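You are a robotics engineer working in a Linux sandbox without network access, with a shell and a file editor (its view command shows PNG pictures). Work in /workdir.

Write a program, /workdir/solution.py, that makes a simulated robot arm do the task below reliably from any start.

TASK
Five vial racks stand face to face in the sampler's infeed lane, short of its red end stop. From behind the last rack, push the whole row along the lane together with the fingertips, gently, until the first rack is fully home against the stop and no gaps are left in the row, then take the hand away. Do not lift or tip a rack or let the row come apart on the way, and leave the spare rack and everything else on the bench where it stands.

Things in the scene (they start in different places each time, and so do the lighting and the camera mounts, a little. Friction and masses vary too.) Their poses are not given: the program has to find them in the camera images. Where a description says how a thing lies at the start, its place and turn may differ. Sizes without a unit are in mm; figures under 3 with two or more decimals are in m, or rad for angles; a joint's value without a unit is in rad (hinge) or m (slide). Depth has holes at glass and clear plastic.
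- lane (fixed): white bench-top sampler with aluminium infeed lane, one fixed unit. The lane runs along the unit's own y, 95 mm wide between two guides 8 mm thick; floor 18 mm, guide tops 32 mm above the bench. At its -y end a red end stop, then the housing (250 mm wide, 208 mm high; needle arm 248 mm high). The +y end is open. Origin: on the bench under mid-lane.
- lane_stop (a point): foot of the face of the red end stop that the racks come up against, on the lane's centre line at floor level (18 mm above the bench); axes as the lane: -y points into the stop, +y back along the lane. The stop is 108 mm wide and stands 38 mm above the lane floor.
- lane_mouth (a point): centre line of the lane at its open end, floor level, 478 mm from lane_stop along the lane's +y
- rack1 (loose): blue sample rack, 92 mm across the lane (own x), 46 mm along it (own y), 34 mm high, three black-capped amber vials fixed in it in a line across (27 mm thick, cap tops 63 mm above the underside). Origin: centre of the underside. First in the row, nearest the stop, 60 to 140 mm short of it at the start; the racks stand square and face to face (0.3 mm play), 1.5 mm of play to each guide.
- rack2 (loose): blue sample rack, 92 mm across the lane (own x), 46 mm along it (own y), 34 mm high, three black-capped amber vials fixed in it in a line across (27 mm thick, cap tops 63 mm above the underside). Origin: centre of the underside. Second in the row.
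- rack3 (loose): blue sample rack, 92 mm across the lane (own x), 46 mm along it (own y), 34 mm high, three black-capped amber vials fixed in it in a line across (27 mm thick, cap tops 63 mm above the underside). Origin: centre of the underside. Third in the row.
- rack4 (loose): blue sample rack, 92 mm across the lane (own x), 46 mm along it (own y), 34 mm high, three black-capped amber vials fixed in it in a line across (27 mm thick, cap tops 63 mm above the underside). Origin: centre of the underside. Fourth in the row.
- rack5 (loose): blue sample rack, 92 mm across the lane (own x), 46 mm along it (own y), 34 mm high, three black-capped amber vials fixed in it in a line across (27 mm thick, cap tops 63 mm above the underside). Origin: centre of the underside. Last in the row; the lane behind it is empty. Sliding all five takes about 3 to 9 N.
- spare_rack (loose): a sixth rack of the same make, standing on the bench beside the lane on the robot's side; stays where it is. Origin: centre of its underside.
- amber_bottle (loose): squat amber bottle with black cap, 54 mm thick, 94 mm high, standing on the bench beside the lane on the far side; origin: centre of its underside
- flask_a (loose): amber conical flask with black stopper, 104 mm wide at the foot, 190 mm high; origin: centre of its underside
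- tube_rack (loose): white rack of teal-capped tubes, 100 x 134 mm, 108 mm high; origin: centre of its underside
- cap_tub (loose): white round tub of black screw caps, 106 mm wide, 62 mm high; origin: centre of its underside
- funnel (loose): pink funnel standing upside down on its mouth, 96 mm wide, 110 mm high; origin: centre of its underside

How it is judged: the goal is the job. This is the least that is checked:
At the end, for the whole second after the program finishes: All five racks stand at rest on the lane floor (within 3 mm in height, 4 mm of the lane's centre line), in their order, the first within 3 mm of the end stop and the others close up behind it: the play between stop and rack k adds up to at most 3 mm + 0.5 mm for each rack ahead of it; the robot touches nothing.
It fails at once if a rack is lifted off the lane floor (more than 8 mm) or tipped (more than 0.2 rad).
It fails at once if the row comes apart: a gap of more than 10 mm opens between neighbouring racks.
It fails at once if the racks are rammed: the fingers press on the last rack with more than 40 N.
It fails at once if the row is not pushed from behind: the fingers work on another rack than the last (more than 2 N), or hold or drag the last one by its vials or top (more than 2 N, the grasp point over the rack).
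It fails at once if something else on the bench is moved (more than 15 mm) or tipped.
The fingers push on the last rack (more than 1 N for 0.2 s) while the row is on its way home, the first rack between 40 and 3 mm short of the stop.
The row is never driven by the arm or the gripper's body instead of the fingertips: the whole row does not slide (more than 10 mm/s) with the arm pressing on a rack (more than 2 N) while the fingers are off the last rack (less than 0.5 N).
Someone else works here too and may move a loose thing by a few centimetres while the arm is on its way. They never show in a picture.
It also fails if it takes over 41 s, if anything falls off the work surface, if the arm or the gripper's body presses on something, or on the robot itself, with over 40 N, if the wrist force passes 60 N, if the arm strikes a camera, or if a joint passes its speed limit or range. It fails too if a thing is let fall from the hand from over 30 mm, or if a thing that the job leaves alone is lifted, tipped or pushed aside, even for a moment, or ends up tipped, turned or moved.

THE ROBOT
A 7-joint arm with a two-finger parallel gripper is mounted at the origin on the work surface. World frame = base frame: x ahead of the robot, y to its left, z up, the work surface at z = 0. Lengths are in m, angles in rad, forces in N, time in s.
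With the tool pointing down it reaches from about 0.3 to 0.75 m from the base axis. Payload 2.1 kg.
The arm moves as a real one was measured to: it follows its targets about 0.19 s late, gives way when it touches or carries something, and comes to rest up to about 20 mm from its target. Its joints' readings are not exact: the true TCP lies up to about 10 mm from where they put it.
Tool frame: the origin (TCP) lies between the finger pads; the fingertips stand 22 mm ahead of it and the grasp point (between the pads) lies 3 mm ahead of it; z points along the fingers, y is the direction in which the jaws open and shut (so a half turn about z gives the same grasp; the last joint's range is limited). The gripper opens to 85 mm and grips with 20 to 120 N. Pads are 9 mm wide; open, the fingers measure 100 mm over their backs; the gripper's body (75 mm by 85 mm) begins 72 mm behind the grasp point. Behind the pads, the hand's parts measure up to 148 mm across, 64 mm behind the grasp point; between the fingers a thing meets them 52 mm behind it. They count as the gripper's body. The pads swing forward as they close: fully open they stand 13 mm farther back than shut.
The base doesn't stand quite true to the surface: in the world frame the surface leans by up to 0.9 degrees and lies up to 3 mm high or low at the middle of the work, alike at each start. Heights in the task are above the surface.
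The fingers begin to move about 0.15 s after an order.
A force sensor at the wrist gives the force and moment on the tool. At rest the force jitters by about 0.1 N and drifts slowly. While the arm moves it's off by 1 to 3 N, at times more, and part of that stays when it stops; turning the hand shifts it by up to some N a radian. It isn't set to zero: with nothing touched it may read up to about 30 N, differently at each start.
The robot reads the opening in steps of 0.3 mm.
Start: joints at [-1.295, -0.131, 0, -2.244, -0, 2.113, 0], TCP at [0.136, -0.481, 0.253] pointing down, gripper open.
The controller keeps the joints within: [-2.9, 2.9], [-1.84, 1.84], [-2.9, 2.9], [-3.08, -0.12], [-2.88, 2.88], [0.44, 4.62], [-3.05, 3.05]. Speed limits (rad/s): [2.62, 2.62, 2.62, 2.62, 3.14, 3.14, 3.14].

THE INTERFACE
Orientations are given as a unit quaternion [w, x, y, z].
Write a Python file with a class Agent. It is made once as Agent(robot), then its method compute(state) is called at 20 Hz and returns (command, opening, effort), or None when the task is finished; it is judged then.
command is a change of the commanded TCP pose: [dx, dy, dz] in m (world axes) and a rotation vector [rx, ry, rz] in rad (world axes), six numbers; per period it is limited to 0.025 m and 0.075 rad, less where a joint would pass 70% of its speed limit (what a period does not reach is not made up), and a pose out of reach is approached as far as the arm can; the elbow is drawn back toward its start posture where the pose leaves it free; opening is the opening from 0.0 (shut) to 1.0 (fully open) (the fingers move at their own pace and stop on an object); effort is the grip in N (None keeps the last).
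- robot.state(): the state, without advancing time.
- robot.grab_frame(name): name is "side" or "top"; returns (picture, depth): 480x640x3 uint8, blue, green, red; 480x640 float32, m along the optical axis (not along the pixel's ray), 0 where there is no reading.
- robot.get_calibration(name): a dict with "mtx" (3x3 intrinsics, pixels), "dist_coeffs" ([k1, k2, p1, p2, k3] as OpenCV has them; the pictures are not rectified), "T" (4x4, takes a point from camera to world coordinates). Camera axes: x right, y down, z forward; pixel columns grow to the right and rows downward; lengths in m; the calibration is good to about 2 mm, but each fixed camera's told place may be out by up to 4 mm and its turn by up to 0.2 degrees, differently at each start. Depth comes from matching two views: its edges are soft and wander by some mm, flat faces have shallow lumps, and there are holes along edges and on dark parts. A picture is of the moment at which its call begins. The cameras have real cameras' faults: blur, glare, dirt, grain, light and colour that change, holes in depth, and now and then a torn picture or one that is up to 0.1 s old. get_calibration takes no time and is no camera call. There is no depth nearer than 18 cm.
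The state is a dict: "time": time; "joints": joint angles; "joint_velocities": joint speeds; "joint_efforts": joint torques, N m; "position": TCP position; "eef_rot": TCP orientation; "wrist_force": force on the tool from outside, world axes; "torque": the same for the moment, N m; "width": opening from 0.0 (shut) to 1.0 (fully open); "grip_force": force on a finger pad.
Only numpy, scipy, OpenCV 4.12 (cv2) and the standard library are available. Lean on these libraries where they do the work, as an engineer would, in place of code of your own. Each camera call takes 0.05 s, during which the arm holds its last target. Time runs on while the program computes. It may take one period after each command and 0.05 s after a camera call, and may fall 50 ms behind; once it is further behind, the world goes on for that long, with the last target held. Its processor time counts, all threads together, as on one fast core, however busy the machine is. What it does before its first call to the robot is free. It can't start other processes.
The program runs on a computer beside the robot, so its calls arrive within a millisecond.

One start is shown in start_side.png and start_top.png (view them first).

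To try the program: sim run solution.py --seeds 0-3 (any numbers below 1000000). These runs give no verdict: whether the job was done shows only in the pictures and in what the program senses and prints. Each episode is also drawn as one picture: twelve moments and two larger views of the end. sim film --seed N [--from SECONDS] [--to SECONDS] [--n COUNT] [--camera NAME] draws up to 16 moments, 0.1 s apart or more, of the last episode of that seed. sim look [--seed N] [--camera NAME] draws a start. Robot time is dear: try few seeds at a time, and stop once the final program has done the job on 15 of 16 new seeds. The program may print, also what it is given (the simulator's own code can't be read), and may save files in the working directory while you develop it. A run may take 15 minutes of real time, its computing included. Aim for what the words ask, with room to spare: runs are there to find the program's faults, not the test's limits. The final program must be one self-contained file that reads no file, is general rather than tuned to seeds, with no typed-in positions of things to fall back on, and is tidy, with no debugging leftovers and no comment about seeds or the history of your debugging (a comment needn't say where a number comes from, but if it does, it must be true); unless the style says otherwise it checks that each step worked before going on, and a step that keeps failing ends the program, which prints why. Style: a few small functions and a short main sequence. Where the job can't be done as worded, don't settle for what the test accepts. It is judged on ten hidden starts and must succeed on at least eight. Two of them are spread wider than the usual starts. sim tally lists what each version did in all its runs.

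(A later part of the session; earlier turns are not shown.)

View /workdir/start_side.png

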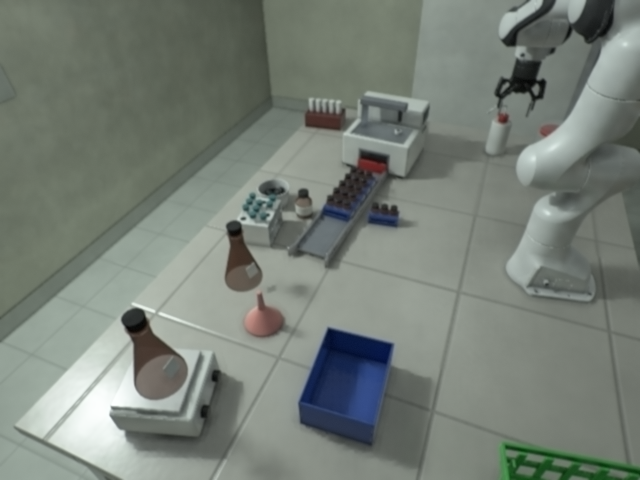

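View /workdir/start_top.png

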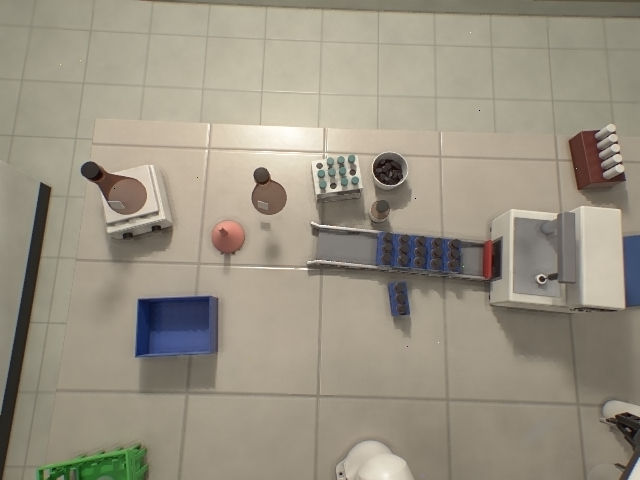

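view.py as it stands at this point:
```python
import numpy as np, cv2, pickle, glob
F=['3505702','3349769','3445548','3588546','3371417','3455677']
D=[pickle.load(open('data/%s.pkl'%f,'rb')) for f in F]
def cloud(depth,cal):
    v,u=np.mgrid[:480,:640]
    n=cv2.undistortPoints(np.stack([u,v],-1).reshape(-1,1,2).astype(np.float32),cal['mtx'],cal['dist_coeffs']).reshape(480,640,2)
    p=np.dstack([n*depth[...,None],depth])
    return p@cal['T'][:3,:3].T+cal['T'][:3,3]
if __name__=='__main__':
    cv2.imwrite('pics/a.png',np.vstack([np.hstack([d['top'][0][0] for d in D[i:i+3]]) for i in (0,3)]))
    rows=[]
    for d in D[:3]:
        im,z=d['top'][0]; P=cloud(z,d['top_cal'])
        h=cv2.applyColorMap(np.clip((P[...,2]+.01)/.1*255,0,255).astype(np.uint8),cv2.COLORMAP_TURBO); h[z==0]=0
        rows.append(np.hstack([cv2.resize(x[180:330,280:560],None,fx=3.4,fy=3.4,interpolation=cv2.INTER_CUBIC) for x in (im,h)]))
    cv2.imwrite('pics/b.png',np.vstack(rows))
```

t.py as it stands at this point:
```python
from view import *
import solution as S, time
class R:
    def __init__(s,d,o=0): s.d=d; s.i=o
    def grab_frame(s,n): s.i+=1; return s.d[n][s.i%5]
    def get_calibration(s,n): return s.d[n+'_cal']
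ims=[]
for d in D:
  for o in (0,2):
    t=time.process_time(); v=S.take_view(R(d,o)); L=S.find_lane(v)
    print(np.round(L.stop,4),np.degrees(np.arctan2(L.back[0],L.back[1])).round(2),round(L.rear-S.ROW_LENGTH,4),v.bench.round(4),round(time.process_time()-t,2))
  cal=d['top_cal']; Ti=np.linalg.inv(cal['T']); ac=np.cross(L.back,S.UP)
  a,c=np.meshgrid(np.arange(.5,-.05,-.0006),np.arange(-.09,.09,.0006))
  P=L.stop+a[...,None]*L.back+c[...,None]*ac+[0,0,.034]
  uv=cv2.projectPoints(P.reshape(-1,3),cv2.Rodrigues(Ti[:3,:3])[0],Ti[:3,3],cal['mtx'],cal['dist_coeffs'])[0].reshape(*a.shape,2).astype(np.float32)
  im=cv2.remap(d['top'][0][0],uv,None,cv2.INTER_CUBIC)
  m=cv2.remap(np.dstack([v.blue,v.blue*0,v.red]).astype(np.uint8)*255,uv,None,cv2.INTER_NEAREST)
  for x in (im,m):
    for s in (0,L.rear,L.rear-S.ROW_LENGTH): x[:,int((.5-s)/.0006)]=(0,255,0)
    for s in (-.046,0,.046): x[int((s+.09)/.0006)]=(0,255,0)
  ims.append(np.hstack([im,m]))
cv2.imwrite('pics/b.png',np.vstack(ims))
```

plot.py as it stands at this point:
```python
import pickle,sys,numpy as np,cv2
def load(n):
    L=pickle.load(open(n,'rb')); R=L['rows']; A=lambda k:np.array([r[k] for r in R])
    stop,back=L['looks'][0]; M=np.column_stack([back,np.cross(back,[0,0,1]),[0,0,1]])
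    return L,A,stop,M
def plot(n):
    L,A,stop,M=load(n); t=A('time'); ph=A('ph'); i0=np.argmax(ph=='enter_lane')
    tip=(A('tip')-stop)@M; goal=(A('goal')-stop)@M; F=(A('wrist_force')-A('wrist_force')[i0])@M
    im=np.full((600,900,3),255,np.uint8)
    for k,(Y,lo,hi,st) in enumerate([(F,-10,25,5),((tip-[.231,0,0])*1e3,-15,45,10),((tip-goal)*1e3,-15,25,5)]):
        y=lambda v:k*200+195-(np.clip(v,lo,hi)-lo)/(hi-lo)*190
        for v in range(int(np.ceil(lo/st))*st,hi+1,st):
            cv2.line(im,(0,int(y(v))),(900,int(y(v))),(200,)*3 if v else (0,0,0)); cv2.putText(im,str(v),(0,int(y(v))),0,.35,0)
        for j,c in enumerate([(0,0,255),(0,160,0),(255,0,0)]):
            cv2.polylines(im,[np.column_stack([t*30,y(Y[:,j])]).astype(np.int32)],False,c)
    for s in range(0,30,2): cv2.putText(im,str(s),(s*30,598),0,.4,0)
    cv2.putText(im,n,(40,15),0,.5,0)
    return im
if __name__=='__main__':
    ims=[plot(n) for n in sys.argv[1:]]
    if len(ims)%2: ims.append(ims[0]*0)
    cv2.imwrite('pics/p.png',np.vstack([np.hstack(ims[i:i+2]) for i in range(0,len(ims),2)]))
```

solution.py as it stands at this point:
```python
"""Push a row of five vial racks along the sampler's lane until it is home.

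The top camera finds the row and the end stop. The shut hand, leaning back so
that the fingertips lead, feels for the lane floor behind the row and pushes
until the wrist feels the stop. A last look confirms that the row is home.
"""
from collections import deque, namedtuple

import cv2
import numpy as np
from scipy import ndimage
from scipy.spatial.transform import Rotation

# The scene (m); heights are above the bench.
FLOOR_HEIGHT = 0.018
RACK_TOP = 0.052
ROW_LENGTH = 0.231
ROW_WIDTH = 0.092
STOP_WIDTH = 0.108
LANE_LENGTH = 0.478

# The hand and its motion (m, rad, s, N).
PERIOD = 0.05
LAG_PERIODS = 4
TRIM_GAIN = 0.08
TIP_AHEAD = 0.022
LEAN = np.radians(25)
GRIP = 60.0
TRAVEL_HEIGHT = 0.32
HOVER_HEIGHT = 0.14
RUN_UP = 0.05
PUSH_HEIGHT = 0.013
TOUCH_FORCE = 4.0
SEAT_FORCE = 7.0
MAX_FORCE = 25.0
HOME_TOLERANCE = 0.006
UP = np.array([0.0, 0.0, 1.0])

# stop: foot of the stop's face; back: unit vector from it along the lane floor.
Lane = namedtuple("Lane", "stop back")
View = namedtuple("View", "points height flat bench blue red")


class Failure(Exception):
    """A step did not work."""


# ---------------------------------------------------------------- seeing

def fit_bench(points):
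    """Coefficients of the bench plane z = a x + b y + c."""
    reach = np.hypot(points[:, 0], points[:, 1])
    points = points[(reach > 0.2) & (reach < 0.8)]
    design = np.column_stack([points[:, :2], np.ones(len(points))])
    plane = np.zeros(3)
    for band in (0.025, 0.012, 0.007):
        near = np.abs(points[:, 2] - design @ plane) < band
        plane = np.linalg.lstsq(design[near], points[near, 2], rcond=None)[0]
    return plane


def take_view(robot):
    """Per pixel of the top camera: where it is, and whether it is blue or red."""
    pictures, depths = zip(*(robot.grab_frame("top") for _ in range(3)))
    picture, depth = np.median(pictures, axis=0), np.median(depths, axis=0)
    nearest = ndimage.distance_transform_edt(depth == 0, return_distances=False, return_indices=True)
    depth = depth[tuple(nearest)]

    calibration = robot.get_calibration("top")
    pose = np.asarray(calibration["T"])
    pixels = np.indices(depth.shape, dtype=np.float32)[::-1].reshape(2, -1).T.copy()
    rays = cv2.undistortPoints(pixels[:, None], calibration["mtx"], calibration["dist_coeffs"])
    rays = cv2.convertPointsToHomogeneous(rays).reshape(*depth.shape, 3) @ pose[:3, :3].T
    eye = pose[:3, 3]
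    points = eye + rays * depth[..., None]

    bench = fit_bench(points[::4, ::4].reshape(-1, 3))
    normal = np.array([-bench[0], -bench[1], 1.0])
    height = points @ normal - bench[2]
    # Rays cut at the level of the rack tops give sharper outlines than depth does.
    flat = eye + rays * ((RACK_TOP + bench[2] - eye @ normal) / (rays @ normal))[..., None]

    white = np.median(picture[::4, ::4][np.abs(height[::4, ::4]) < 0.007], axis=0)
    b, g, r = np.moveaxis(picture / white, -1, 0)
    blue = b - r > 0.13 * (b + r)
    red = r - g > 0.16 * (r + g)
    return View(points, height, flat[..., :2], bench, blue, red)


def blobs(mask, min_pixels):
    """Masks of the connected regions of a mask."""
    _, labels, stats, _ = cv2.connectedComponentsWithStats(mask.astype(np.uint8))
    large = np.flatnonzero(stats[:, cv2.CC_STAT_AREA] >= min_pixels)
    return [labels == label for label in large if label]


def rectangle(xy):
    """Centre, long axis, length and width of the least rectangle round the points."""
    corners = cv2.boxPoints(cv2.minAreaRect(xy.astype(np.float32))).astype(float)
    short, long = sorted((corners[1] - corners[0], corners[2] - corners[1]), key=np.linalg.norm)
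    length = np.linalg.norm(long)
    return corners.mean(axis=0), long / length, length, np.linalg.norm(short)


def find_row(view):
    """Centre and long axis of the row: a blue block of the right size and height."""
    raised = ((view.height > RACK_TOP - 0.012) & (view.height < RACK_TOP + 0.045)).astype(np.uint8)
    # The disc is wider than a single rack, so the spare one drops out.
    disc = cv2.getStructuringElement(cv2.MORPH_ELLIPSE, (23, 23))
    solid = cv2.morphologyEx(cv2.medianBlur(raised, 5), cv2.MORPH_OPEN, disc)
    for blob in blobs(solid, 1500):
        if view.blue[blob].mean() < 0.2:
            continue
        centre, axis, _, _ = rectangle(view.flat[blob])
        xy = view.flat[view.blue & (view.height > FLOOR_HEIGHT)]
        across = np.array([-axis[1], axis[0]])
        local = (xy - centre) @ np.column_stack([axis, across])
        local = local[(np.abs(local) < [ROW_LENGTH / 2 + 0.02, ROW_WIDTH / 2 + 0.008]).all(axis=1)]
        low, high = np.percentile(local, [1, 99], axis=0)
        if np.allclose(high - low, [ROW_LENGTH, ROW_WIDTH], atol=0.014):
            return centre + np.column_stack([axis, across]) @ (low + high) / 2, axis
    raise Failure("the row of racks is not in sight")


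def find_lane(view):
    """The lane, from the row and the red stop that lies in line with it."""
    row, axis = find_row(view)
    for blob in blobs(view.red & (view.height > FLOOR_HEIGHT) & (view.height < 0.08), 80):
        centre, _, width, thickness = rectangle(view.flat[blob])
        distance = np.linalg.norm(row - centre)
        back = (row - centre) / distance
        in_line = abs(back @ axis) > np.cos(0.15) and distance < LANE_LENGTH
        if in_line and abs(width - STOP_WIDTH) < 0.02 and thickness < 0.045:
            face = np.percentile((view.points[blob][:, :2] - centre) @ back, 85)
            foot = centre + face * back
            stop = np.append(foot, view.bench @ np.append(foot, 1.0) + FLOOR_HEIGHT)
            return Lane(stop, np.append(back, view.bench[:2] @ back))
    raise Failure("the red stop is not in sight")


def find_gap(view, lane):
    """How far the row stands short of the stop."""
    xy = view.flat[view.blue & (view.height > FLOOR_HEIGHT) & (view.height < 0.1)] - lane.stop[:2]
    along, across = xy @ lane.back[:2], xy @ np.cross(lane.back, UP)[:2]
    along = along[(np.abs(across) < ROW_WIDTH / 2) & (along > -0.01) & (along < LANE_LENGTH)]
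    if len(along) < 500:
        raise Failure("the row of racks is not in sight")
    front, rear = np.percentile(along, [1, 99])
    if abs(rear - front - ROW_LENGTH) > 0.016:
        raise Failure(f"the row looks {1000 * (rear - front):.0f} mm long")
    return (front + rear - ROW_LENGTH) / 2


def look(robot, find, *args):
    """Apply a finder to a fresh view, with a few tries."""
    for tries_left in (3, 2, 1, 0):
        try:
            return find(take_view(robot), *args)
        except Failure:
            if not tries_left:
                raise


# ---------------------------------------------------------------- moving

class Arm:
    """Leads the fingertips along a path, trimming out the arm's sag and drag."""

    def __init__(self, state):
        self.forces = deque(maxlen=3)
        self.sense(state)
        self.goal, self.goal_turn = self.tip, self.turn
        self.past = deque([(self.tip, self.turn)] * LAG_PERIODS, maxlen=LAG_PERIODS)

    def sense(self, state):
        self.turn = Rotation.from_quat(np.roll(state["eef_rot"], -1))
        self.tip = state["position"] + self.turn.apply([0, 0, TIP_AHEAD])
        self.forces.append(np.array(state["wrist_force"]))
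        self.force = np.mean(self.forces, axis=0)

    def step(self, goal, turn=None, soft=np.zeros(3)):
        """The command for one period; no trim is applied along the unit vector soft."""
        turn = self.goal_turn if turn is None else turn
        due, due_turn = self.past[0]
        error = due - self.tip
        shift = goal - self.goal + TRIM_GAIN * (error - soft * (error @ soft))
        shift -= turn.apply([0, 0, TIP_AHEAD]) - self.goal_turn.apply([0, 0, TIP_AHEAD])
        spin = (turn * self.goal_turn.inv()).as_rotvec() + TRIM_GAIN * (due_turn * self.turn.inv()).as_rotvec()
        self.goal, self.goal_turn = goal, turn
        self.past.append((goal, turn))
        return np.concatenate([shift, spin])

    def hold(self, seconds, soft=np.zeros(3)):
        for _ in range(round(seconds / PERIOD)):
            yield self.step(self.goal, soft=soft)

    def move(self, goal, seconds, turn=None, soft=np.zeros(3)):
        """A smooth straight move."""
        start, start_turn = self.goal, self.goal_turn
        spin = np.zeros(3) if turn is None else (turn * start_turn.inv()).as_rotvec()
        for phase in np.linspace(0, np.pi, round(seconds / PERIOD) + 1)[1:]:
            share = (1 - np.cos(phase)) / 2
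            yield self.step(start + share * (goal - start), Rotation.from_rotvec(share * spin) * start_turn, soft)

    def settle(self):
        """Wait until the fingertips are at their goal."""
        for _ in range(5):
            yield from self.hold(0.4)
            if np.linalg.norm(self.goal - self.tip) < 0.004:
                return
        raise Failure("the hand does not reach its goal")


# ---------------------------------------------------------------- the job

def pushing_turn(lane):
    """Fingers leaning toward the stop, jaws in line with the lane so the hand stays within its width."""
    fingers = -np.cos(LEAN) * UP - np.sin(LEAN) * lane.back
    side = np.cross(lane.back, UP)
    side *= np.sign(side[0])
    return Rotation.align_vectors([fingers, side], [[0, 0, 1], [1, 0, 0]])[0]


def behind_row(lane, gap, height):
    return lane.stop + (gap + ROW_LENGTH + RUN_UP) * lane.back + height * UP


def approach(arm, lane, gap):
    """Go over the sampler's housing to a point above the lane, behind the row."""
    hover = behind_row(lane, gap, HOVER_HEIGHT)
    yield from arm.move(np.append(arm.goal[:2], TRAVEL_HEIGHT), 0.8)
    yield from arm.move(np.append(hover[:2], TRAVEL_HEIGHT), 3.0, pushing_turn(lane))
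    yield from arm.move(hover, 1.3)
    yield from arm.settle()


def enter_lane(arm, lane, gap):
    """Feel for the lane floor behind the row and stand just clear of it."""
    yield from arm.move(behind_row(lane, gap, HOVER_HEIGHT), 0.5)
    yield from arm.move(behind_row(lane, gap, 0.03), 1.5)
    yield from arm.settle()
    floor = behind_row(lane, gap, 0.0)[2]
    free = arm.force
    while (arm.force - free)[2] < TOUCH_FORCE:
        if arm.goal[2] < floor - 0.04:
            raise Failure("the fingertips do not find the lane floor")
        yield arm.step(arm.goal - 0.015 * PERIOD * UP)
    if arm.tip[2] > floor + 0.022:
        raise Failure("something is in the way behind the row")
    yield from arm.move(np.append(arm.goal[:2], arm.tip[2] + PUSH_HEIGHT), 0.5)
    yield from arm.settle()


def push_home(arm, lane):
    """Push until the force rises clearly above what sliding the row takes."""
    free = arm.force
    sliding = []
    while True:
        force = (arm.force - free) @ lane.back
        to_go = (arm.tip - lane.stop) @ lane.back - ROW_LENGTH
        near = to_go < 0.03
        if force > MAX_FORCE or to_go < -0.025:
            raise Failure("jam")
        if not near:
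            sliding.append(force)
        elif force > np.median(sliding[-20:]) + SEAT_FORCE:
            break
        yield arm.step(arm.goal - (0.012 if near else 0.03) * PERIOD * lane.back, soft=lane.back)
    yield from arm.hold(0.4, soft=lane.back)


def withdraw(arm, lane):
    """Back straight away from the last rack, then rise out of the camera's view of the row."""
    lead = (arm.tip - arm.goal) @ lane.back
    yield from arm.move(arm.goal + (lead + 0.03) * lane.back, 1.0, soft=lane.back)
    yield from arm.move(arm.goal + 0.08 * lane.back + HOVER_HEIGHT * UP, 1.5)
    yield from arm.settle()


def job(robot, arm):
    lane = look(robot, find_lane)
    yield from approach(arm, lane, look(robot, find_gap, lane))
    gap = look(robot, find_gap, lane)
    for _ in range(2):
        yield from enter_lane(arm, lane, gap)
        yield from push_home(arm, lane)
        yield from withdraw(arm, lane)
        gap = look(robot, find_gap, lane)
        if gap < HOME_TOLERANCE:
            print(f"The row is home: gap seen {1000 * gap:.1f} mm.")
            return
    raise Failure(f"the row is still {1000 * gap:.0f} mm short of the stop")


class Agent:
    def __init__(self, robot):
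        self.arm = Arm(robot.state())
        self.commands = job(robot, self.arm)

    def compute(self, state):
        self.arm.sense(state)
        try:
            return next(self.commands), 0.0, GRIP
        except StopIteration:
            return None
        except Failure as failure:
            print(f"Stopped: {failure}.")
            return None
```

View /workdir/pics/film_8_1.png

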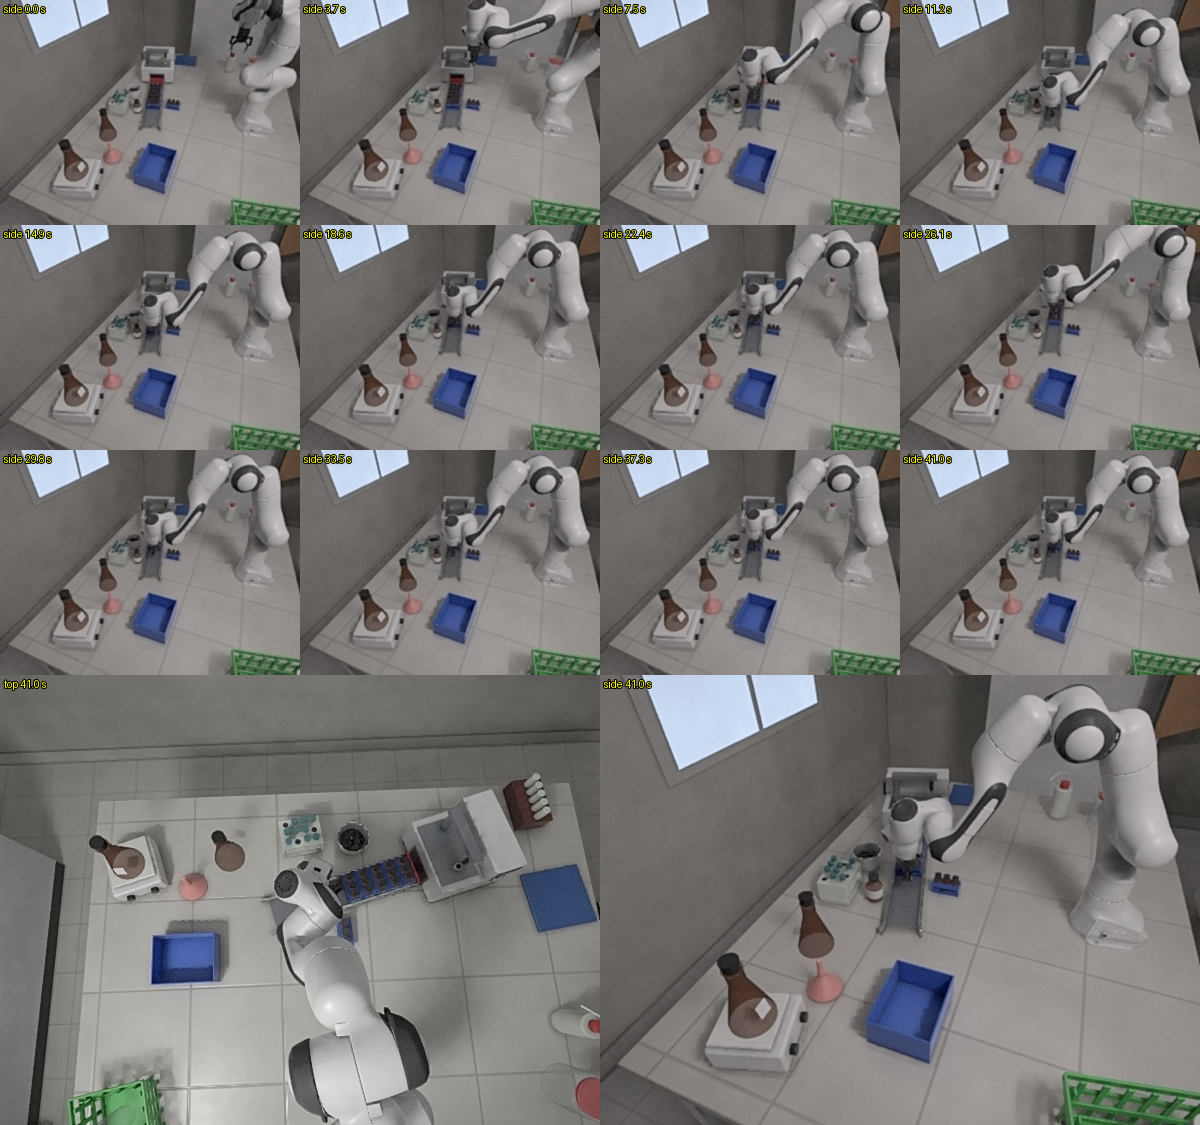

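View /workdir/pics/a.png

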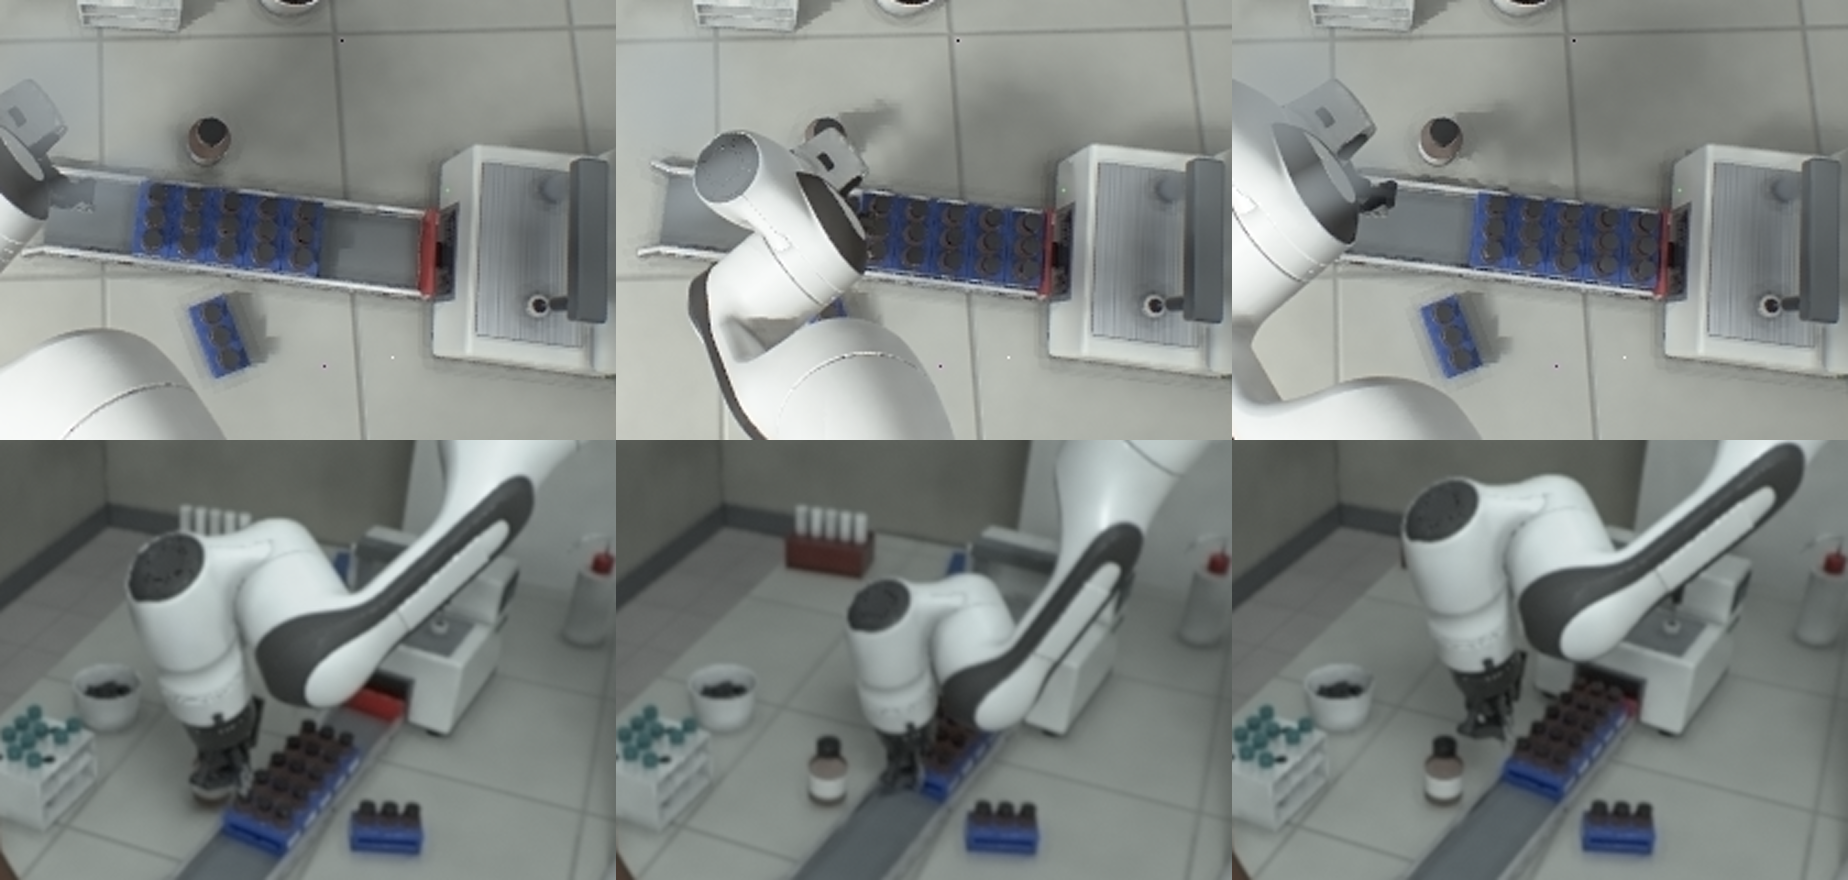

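```bash
cd /workdir; cat > t3.py <<'E'
from plot import *
from view import D
from scipy.spatial.transform import Rotation as Ro
L,A,stop,M=load('data/log3505702.pk')
t=A('time');F=A('wrist_force');T=A('torque');tip=(A('tip')-stop)@M
for i in range(0,len(t),4):
    if 15.4<t[i]<16.6 or 21<t[i]<24.6: print(round(t[i],2),(tip[i]*1e3).round(1),((F[i]-F[np.argmax(t>13.8)])@M).round(1),((T[i]-T[np.argmax(t>13.8)])@M).round(3),np.degrees(A('rerr')[i]).round(1),round(A('width')[i],3))
print(A('joints')[np.argmax(t>22)])
ims=[cv2.resize(np.mean([f[0] for f in d['side']],0).astype(np.uint8)[140:280,270:440],None,fx=5,fy=5,interpolation=cv2.INTER_CUBIC) for d in (D[0],D[1],D[4],D[5])]
cv2.imwrite('pics/a.png',np.vstack([np.hstack(ims[:2]),np.hstack(ims[2:])]))
E
python3 t3.py
```

View /workdir/pics/a.png

```text
15.42 [387.1  -4.   21.4] [-0.  -0.6  0.9] [-0.053  0.053 -0.018] [ 0.7 -0.9  0.5] -0.0
15.62 [382.1  -4.1  20.5] [0.5 1.3 0.9] [-0.074  0.041 -0.01 ] [ 0.4 -0.8  0.5] -0.0
15.82 [376.6  -3.6  19.1] [ 0.4 -0.1  0.4] [-0.055  0.023 -0.018] [-0.  -0.7  0.6] -0.0
16.02 [370.7  -2.6  18.5] [ 0.1 -0.4  0.3] [-0.055  0.019 -0.015] [-0.2 -0.5  0.5] -0.0
16.22 [367.5  -1.8  18.5] [ 2.2 -0.4  0.2] [ 0.07   0.551 -0.077] [-0.5 -0.3  0.3] -0.0
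16.42 [365.   -1.4  18.5] [ 1.9 -0.7  0.2] [ 0.04   0.604 -0.05 ] [-0.6  0.   0.1] -0.0
21.02 [242.    0.   17.7] [ 3.7 -3.7  0.5] [ 0.856  0.804 -0.457] [ 0. -0.  0.] -0.0
21.22 [239.3  -0.   17.7] [ 3.2 -2.6  0.9] [ 0.878  0.807 -0.467] [ 0. -0.  0.] -0.0
21.42 [236.6   0.   17.7] [ 3.9 -3.1  0.4] [ 0.77   0.794 -0.414] [ 0. -0.  0.] -0.0
21.62 [234.    0.6  17.8] [ 5.6 -4.4  0.7] [ 1.202  1.304 -0.631] [-0.  0.  0.] -0.0
21.82 [234.1   0.5  17.8] [ 5.5 -3.  -0. ] [ 0.876  1.257 -0.467] [-0.2  0.2 -0.1] -0.0
22.02 [234.    0.5  17.8] [ 6.2 -3.4  0.1] [ 0.921  1.486 -0.488] [-0.3  0.2 -0.1] -0.0
22.22 [233.9   0.4  17.9] [ 6.9 -3.5  0.1] [ 0.939  1.731 -0.498] [-0.4  0.3 -0.2] -0.0
22.42 [233.7   0.4  17.9] [ 7.9 -3.7  0.2] [ 0.962  1.966 -0.504] [-0.5  0.3 -0.2] -0.0
22.62 [233.6   0.4  17.9] [ 8.8 -3.8  0.2] [ 0.989  2.198 -0.52 ] [-0.5  0.3 -0.2] -0.0
22.82 [233.5   0.4  17.9] [10.1 -3.6 -0.3] [ 1.021  2.425 -0.538] [-0.5  0.3 -0.2] -0.0
23.02 [233.4   0.3  17.9] [10.6 -4.   0.4] [ 1.057  2.653 -0.563] [-0.5  0.3 -0.3] -0.0
23.22 [233.3   0.3  17.9] [11.5 -4.2  0.2] [ 1.093  2.879 -0.591] [-0.6  0.3 -0.3] -0.0
23.42 [233.4   0.4  17.9] [11.2 -4.6  0.8] [ 1.179  2.738 -0.621] [-0.6  0.3 -0.3] -0.0
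23.72 [233.4   0.4  17.8] [10.9 -4.9  1.2] [ 1.246  2.628 -0.657] [-0.6  0.3 -0.4] -0.0
23.92 [233.8   0.4  17.8] [ 7.5 -3.9  0.5] [ 1.046  1.863 -0.537] [-0.6  0.3 -0.5] -0.0
24.12 [2.345e+02 1.000e-01 1.790e+01] [ 2.6 -0.2 -1.3] [ 0.049  0.671 -0.033] [-0.4  0.2 -0.8] -0.0
24.32 [237.5   0.7  21.1] [-0.4 -0.5  0.8] [-0.003 -0.028 -0.003] [ 0.  -0.1 -1.1] -0.0
24.52 [249.1   2.7  25.5] [-0.9 -0.4  1.1] [-0.003  0.018  0.001] [ 0.3  0.  -1.6] -0.0
[ 0.39026317  0.26422766 -0.19426361 -2.33245192 -0.52750046  2.37702088
  0.75272348]
```

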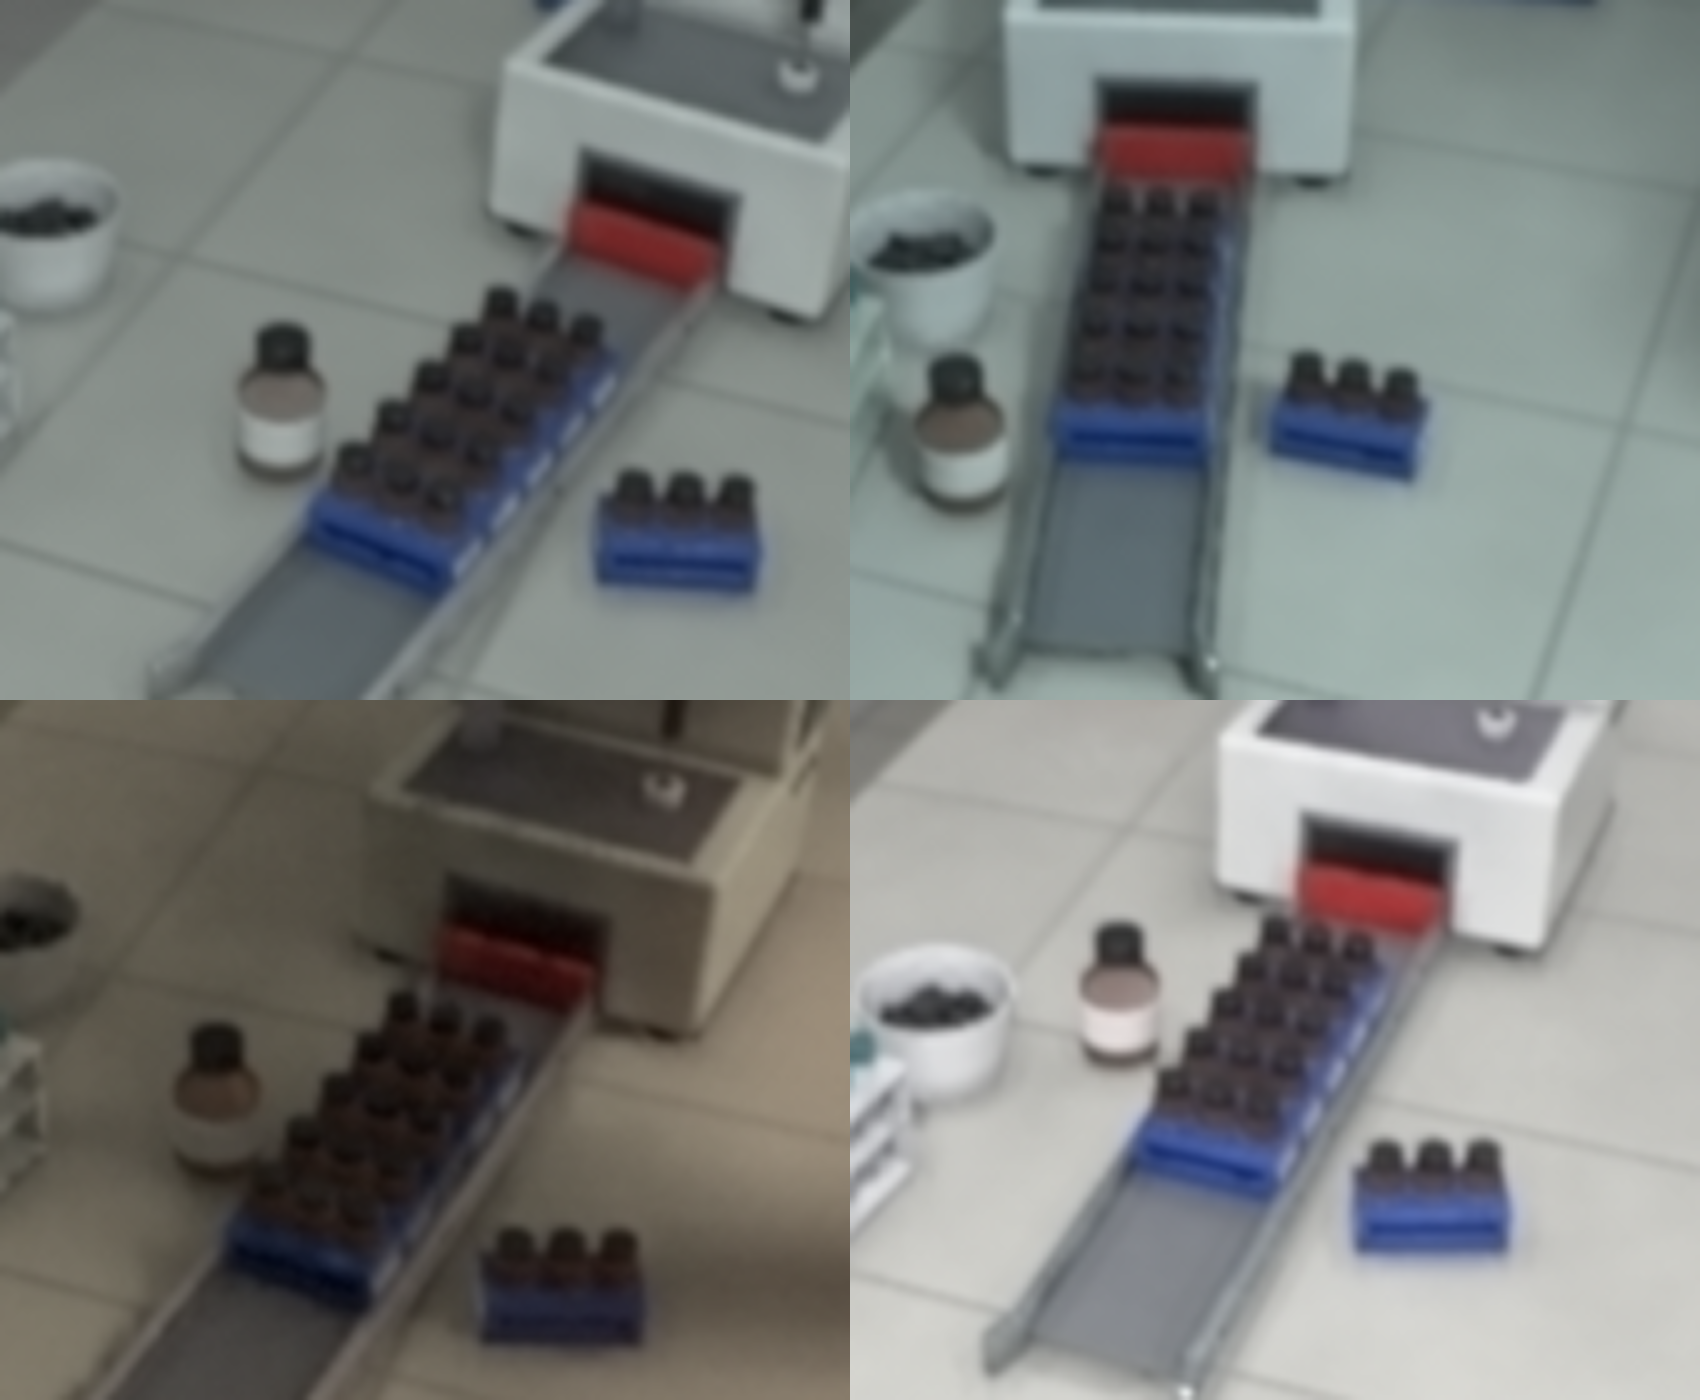

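```bash
cd /workdir; cat > solution.py <<'E'
"""Push a row of five vial racks along the sampler's lane until it is home.

The top camera finds the row and the end stop. The shut hand, leaning back so
that the fingertips lead, feels for the lane floor behind the row and pushes
until the wrist feels the stop. A last look confirms that the row is home.
"""
from collections import deque, namedtuple

import cv2
import numpy as np
from scipy import ndimage
from scipy.spatial.transform import Rotation

# The scene (m); heights are above the bench.
FLOOR_HEIGHT = 0.018
RACK_TOP = 0.052
CAP_TOP = 0.081
RACK_PITCH = 0.0462
ROW_LENGTH = 5 * RACK_PITCH
ROW_WIDTH = 0.092
STOP_WIDTH = 0.108
LANE_LENGTH = 0.478

# The hand and its motion (m, rad, s, N); heights are above the lane floor.
PERIOD = 0.05
LAG_PERIODS = 4
TRIM_GAIN = 0.08
GIVE = 0.0015  # m per N of force across the push
TIP_AHEAD = 0.022
LEAN = np.radians(25)
GRIP = 60.0
TRAVEL_HEIGHT = 0.30
HOVER_HEIGHT = 0.13
PUSH_HEIGHT = 0.008
RUN_UP = 0.05
PUSH_SPEED = 0.03
CREEP_SPEED = 0.015
TOUCH_FORCE = 4.0
SEAT_FORCE = 13.0
SEAT_MARGIN = 6.0
MAX_FORCE = 25.0
HOME_TOLERANCE = 0.005
LAST_RETRY_TIME = 29.0
UP = np.array([0.0, 0.0, 1.0])

# stop: foot of the stop's face; back: unit vector from it along the lane floor.
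Lane = namedtuple("Lane", "stop back")
View = namedtuple("View", "eye eye_height points height bench blue red")


class Failure(Exception):
    """A step did not work."""


# ---------------------------------------------------------------- seeing

def fit_bench(points):
    """Coefficients of the bench plane z = a x + b y + c."""
    reach = np.hypot(points[:, 0], points[:, 1])
    points = points[(reach > 0.2) & (reach < 0.8)]
    design = np.column_stack([points[:, :2], np.ones(len(points))])
    plane = np.zeros(3)
    for band in (0.03, 0.012, 0.007):
        near = np.abs(points[:, 2] - design @ plane) < band
        plane = np.linalg.lstsq(design[near], points[near, 2], rcond=None)[0]
    return plane


def take_view(robot):
    """Per pixel of the top camera: where it is, and whether it is blue or red."""
    pictures, depths = zip(*(robot.grab_frame("top") for _ in range(3)))
    picture, depth = np.median(pictures, axis=0), np.median(depths, axis=0)
    nearest = ndimage.distance_transform_edt(depth == 0, return_distances=False, return_indices=True)
    depth = depth[tuple(nearest)]

    calibration = robot.get_calibration("top")
    pose = np.asarray(calibration["T"])
    pixels = np.indices(depth.shape, dtype=np.float32)[::-1].reshape(2, -1).T.copy()
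    rays = cv2.undistortPoints(pixels[:, None], calibration["mtx"], calibration["dist_coeffs"])
    rays = cv2.convertPointsToHomogeneous(rays).reshape(*depth.shape, 3) @ pose[:3, :3].T
    eye = pose[:3, 3]
    points = eye + rays * depth[..., None]

    bench = fit_bench(points[::4, ::4].reshape(-1, 3))
    normal = np.array([-bench[0], -bench[1], 1.0])
    height = points @ normal - bench[2]

    white = np.median(picture[::4, ::4][np.abs(height[::4, ::4]) < 0.007], axis=0)
    b, g, r = np.moveaxis(picture / white, -1, 0)
    low = (height > FLOOR_HEIGHT / 2) & (height < CAP_TOP + 0.02)
    blue = low & (b - r > 0.13 * (b + r))
    red = low & (r - g > 0.17 * (r + g))
    return View(eye, eye @ normal - bench[2], points, height, bench, blue, red)


def cut(view, mask, level=RACK_TOP):
    """Where the masked pixels' rays cross a height (xy); sharper at edges than depth is."""
    scale = (view.eye_height - level) / (view.eye_height - view.height[mask])
    return (view.eye + (view.points[mask] - view.eye) * scale[:, None])[:, :2]


def blobs(mask, min_pixels):
    """Masks of the connected regions of a mask."""
    _, labels, stats, _ = cv2.connectedComponentsWithStats(mask.astype(np.uint8))
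    large = np.flatnonzero(stats[:, cv2.CC_STAT_AREA] >= min_pixels)
    return [labels == label for label in large if label]


def rectangle(xy):
    """Centre, long axis, length and width of the least rectangle round the points."""
    corners = cv2.boxPoints(cv2.minAreaRect(xy.astype(np.float32))).astype(float)
    short, long = sorted((corners[1] - corners[0], corners[2] - corners[1]), key=np.linalg.norm)
    length = np.linalg.norm(long)
    return corners.mean(axis=0), long / length, length, np.linalg.norm(short)


def find_row(view):
    """Centre and long axis of the row: a blue block of the right size and height."""
    raised = (view.height > RACK_TOP - 0.012) & (view.height < CAP_TOP + 0.02)
    # The disc is wider than a single rack, so the spare one drops out.
    disc = cv2.getStructuringElement(cv2.MORPH_ELLIPSE, (21, 21))
    solid = cv2.morphologyEx(cv2.medianBlur(raised.astype(np.uint8), 5), cv2.MORPH_OPEN, disc)
    for blob in blobs(solid, 1200):
        if view.blue[blob].mean() < 0.2:
            continue
        centre, axis, _, _ = rectangle(cut(view, blob))
        axes = np.column_stack([axis, [-axis[1], axis[0]]])
        local = (cut(view, view.blue) - centre) @ axes
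        local = local[(np.abs(local) < [ROW_LENGTH / 2 + 0.03, ROW_WIDTH / 2 + 0.01]).all(axis=1)]
        low, high = np.percentile(local, [1, 99], axis=0)
        if np.allclose(high - low, [ROW_LENGTH, ROW_WIDTH], atol=0.02):
            return centre + axes @ (low + high) / 2, axis
    raise Failure("the row of racks is not in sight")


def find_lane(view):
    """The lane, from the row and the red stop that lies in line with it."""
    row, axis = find_row(view)
    for blob in blobs(view.red, 80):
        centre, _, width, thickness = rectangle(cut(view, blob))
        distance = np.linalg.norm(row - centre)
        back = (row - centre) / distance
        in_line = abs(back @ axis) > np.cos(0.15) and ROW_LENGTH / 2 < distance < LANE_LENGTH
        if in_line and abs(width - STOP_WIDTH) < 0.025 and thickness < 0.05:
            foot = centre + back * np.percentile((view.points[blob][:, :2] - centre) @ back, 85)
            stop = np.append(foot, view.bench @ np.append(foot, 1.0) + FLOOR_HEIGHT)
            return Lane(stop, np.append(back, view.bench[:2] @ back))
    raise Failure("the red stop is not in sight")


def find_gap(view, lane):
    """How far the row stands short of the stop."""
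    xy = cut(view, view.blue, (RACK_TOP + CAP_TOP) / 2) - lane.stop[:2]
    along, across = xy @ lane.back[:2], xy @ np.cross(lane.back, UP)[:2]
    along = along[(np.abs(across) < ROW_WIDTH / 3) & (along > -0.01) & (along < LANE_LENGTH)]
    if len(along) < 300:
        raise Failure("the row of racks is not in sight")
    front, rear = np.percentile(along, [1, 99])
    if abs(rear - front - ROW_LENGTH) > 0.02:
        raise Failure(f"the row looks {1000 * (rear - front):.0f} mm long")
    rough = (front + rear - ROW_LENGTH) / 2
    # The blue stripes between the vials are centred on the joints between racks.
    phase = 2 * np.pi * (along - rough) / RACK_PITCH
    inner = (phase > np.pi) & (phase < 9 * np.pi)
    return rough + RACK_PITCH * np.angle(np.exp(1j * phase[inner]).sum()) / (2 * np.pi)


def look(robot, find, *args):
    """Apply a finder to a fresh view, with a few tries."""
    for tries_left in reversed(range(5)):
        try:
            return find(take_view(robot), *args)
        except Failure:
            if not tries_left:
                raise


# ---------------------------------------------------------------- moving

class Arm:
    """Leads the fingertips along a path, trimming out the arm's sag and drag."""

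    def __init__(self, state):
        self.forces = deque(maxlen=3)
        self.sense(state)
        self.goal, self.goal_turn = self.tip, self.turn
        self.past = deque([(self.tip, self.turn)] * LAG_PERIODS, maxlen=LAG_PERIODS)
        self.tare()

    def sense(self, state):
        self.time = state["time"]
        self.turn = Rotation.from_quat(np.roll(state["eef_rot"], -1))
        self.tip = state["position"] + self.turn.apply([0, 0, TIP_AHEAD])
        self.forces.append(np.array(state["wrist_force"]))

    def tare(self):
        self.zero = np.mean(self.forces, axis=0)

    @property
    def force(self):
        return np.mean(self.forces, axis=0) - self.zero

    def step(self, goal, turn=None, push_axis=None):
        """The command for one period. A push is not trimmed along its axis and gives way across it."""
        turn = self.goal_turn if turn is None else turn
        due, due_turn = self.past[0]
        error = due - self.tip
        if push_axis is not None:
            error += GIVE * self.force
            error -= push_axis * (error @ push_axis)
        swing = turn.apply([0, 0, TIP_AHEAD]) - self.goal_turn.apply([0, 0, TIP_AHEAD])
        shift = goal - self.goal - swing + TRIM_GAIN * error
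        spin = (turn * self.goal_turn.inv()).as_rotvec() + TRIM_GAIN * (due_turn * self.turn.inv()).as_rotvec()
        self.goal, self.goal_turn = goal, turn
        self.past.append((goal, turn))
        return np.concatenate([shift, spin])

    def move(self, goal, seconds, turn=None, push_axis=None):
        """A smooth straight move."""
        start, start_turn = self.goal, self.goal_turn
        spin = np.zeros(3) if turn is None else (turn * start_turn.inv()).as_rotvec()
        for phase in np.linspace(0, np.pi, round(seconds / PERIOD) + 1)[1:]:
            share = (1 - np.cos(phase)) / 2
            yield self.step(start + share * (goal - start), Rotation.from_rotvec(share * spin) * start_turn, push_axis)

    def settle(self, tolerance):
        """Wait until the fingertips are at their goal."""
        for _ in range(8):
            yield from self.move(self.goal, 0.35)
            if np.linalg.norm(self.goal - self.tip) < tolerance:
                return
        raise Failure("the hand does not reach its goal")


# ---------------------------------------------------------------- the job

def pushing_turn(lane):
    """Fingers leaning toward the stop; jaws in line with the lane, to keep the hand within its width."""
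    fingers = -np.cos(LEAN) * UP - np.sin(LEAN) * lane.back
    side = np.cross(lane.back, UP)
    side *= np.sign(side[0])
    return Rotation.align_vectors([fingers, side], [[0, 0, 1], [1, 0, 0]])[0]


def behind_row(lane, gap, height):
    return lane.stop + (gap + ROW_LENGTH + RUN_UP) * lane.back + height * UP


def approach(arm, lane, gap):
    """Go over the sampler's housing to a point above the lane, behind the row."""
    above = behind_row(lane, gap, TRAVEL_HEIGHT)
    yield from arm.move(np.append(arm.goal[:2], above[2]), 0.7)
    yield from arm.move(above, 2.8, pushing_turn(lane))
    yield from arm.move(behind_row(lane, gap, HOVER_HEIGHT), 1.2)
    yield from arm.settle(0.01)


def lower(arm, goal):
    """Come down into the lane from straight above, unless something is in the way."""
    yield from arm.move(np.append(goal[:2], arm.goal[2]), 0.6)
    arm.tare()
    for command in arm.move(goal, 1.5):
        if arm.force[2] > 2 * TOUCH_FORCE:
            raise Failure("something is in the way behind the row")
        yield command
    yield from arm.settle(0.006)


def touch_floor(arm, lane, gap):
    """Feel for the lane floor and stand just clear of it; returns the lane at the height felt."""
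    seen = behind_row(lane, gap, 0.0)[2]
    arm.tare()
    while arm.force[2] < TOUCH_FORCE:
        if arm.goal[2] < seen - 0.035:
            raise Failure("the fingertips do not find the lane floor")
        yield arm.step(arm.goal - CREEP_SPEED * PERIOD * UP)
    offset = arm.tip[2] - seen
    if offset > 0.024:
        raise Failure("something is in the way behind the row")
    lane = lane._replace(stop=lane.stop + offset * UP)
    yield from arm.move(behind_row(lane, gap, PUSH_HEIGHT), 0.5)
    yield from arm.settle(0.004)
    return lane


def push_home(arm, lane):
    """Push until the hand stalls near the stop under clearly more than the row's sliding force."""
    arm.tare()
    sliding = deque([0.0], maxlen=20)
    recent = deque(maxlen=8)
    while True:
        force = arm.force @ lane.back
        to_go = (arm.tip - lane.stop) @ lane.back - ROW_LENGTH
        recent.append(to_go)
        near = to_go < 0.025
        if np.linalg.norm(arm.force) > MAX_FORCE:
            raise Failure(f"the row is jammed {1000 * to_go:.0f} mm short of the stop")
        if to_go < -0.025:
            raise Failure("the fingertips do not feel the stop")
        if not near:
            sliding.append(force)
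        elif force > max(SEAT_FORCE, np.median(sliding) + SEAT_MARGIN) and np.ptp(recent) < 0.001:
            return
        speed = CREEP_SPEED if near else PUSH_SPEED
        yield arm.step(arm.goal - speed * PERIOD * lane.back, push_axis=lane.back)


def withdraw(arm, lane):
    """Back straight away from the last rack, then rise out of the camera's view of the row."""
    lead = (arm.tip - arm.goal) @ lane.back
    yield from arm.move(arm.goal + (lead + 0.035) * lane.back, 1.2, push_axis=lane.back)
    yield from arm.move(arm.goal + 0.08 * lane.back + HOVER_HEIGHT * UP, 1.3)
    yield from arm.settle(0.015)


def push_once(arm, lane):
    """Push, and take the hand away whether or not the push worked."""
    try:
        yield from push_home(arm, lane)
    except Failure:
        yield from withdraw(arm, lane)
        raise
    yield from withdraw(arm, lane)


def job(robot, arm):
    lane = look(robot, find_lane)
    yield from approach(arm, lane, look(robot, find_gap, lane))
    gap = look(robot, find_gap, lane)  # The row may have been moved meanwhile.
    yield from lower(arm, behind_row(lane, gap, 0.028))
    lane = yield from touch_floor(arm, lane, gap)
    yield from push_once(arm, lane)
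    gap = look(robot, find_gap, lane)
    if gap > HOME_TOLERANCE and arm.time < LAST_RETRY_TIME:
        yield from lower(arm, behind_row(lane, gap, PUSH_HEIGHT + 0.004))
        yield from push_once(arm, lane)
        gap = look(robot, find_gap, lane)
    if gap > HOME_TOLERANCE:
        raise Failure(f"the row still looks {1000 * gap:.0f} mm short of the stop")
    print(f"The row is home: the stop was felt, and the gap seen is {1000 * gap:.1f} mm.")


class Agent:
    def __init__(self, robot):
        self.arm = Arm(robot.state())
        self.commands = job(robot, self.arm)

    def compute(self, state):
        self.arm.sense(state)
        try:
            return next(self.commands), 0.0, GRIP
        except StopIteration:
            return None
        except Failure as failure:
            print(f"Stopped: {failure}.")
            return None
E
cat > t.py <<'E'
from view import *
import solution as S
class R:
    def __init__(s,d,o=0): s.d=d; s.i=o
    def grab_frame(s,n): s.i+=1; return s.d[n][s.i%len(s.d[n])]
    def get_calibration(s,n): return s.d[n+'_cal']
for d in D:
  for o in (0,2):
    v=S.take_view(R(d,o)); L=S.find_lane(v); print(L.stop.round(4),L.back.round(3),round(S.find_gap(v,L),4))
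L=pickle.load(open('data/log3505702.pk','rb')); lane=S.Lane(*L['looks'][0])
for i in (0,2,4): print(S.find_gap(S.take_view(R({'top':[L['frames'][i][0]],'top_cal':L['cal']})),lane))
E
python3 t.py
sed -i "s/g=s.commands.gi_yieldfrom; ph=/g=s.commands.gi_yieldfrom; g=g.gi_yieldfrom if g and g.__name__=='push_once' else g; ph=/" wrap.txt
sed -i "s/i0=np.argmax(ph=='enter_lane')/i0=np.argmax(ph=='push_home')/" plot.py
```

```text
[ 0.4474 -0.2225  0.0189] [0.131 0.991 0.003] 0.1339
[ 0.4475 -0.222   0.0189] [0.131 0.991 0.003] 0.1335
[ 0.6567 -0.2238  0.0148] [-0.28  0.96  0.01] 0.0959
[ 0.6565 -0.2233  0.0149] [-0.281  0.96   0.01 ] 0.0954
[ 0.471  -0.2317  0.0267] [0.107 0.994 0.001] 0.1186
[ 0.4711 -0.2318  0.0268] [0.107 0.994 0.001] 0.1187
[ 0.5706 -0.2566  0.0207] [-0.103  0.995  0.002] 0.0968
[ 0.572  -0.2566  0.0207] [-0.11   0.994  0.002] 0.0969
[ 0.4715 -0.1608  0.0174] [0.11  0.994 0.003] 0.0916
[ 0.4697 -0.1612  0.0174] [0.119 0.993 0.003] 0.0921
[ 0.5214 -0.2719  0.0102] [0.013 1.    0.004] 0.0943
[ 0.5214 -0.2718  0.0103] [0.014 1.    0.004] 0.0943
0.13392122472093657
0.13412845915289764
0.0017530786359171418
```

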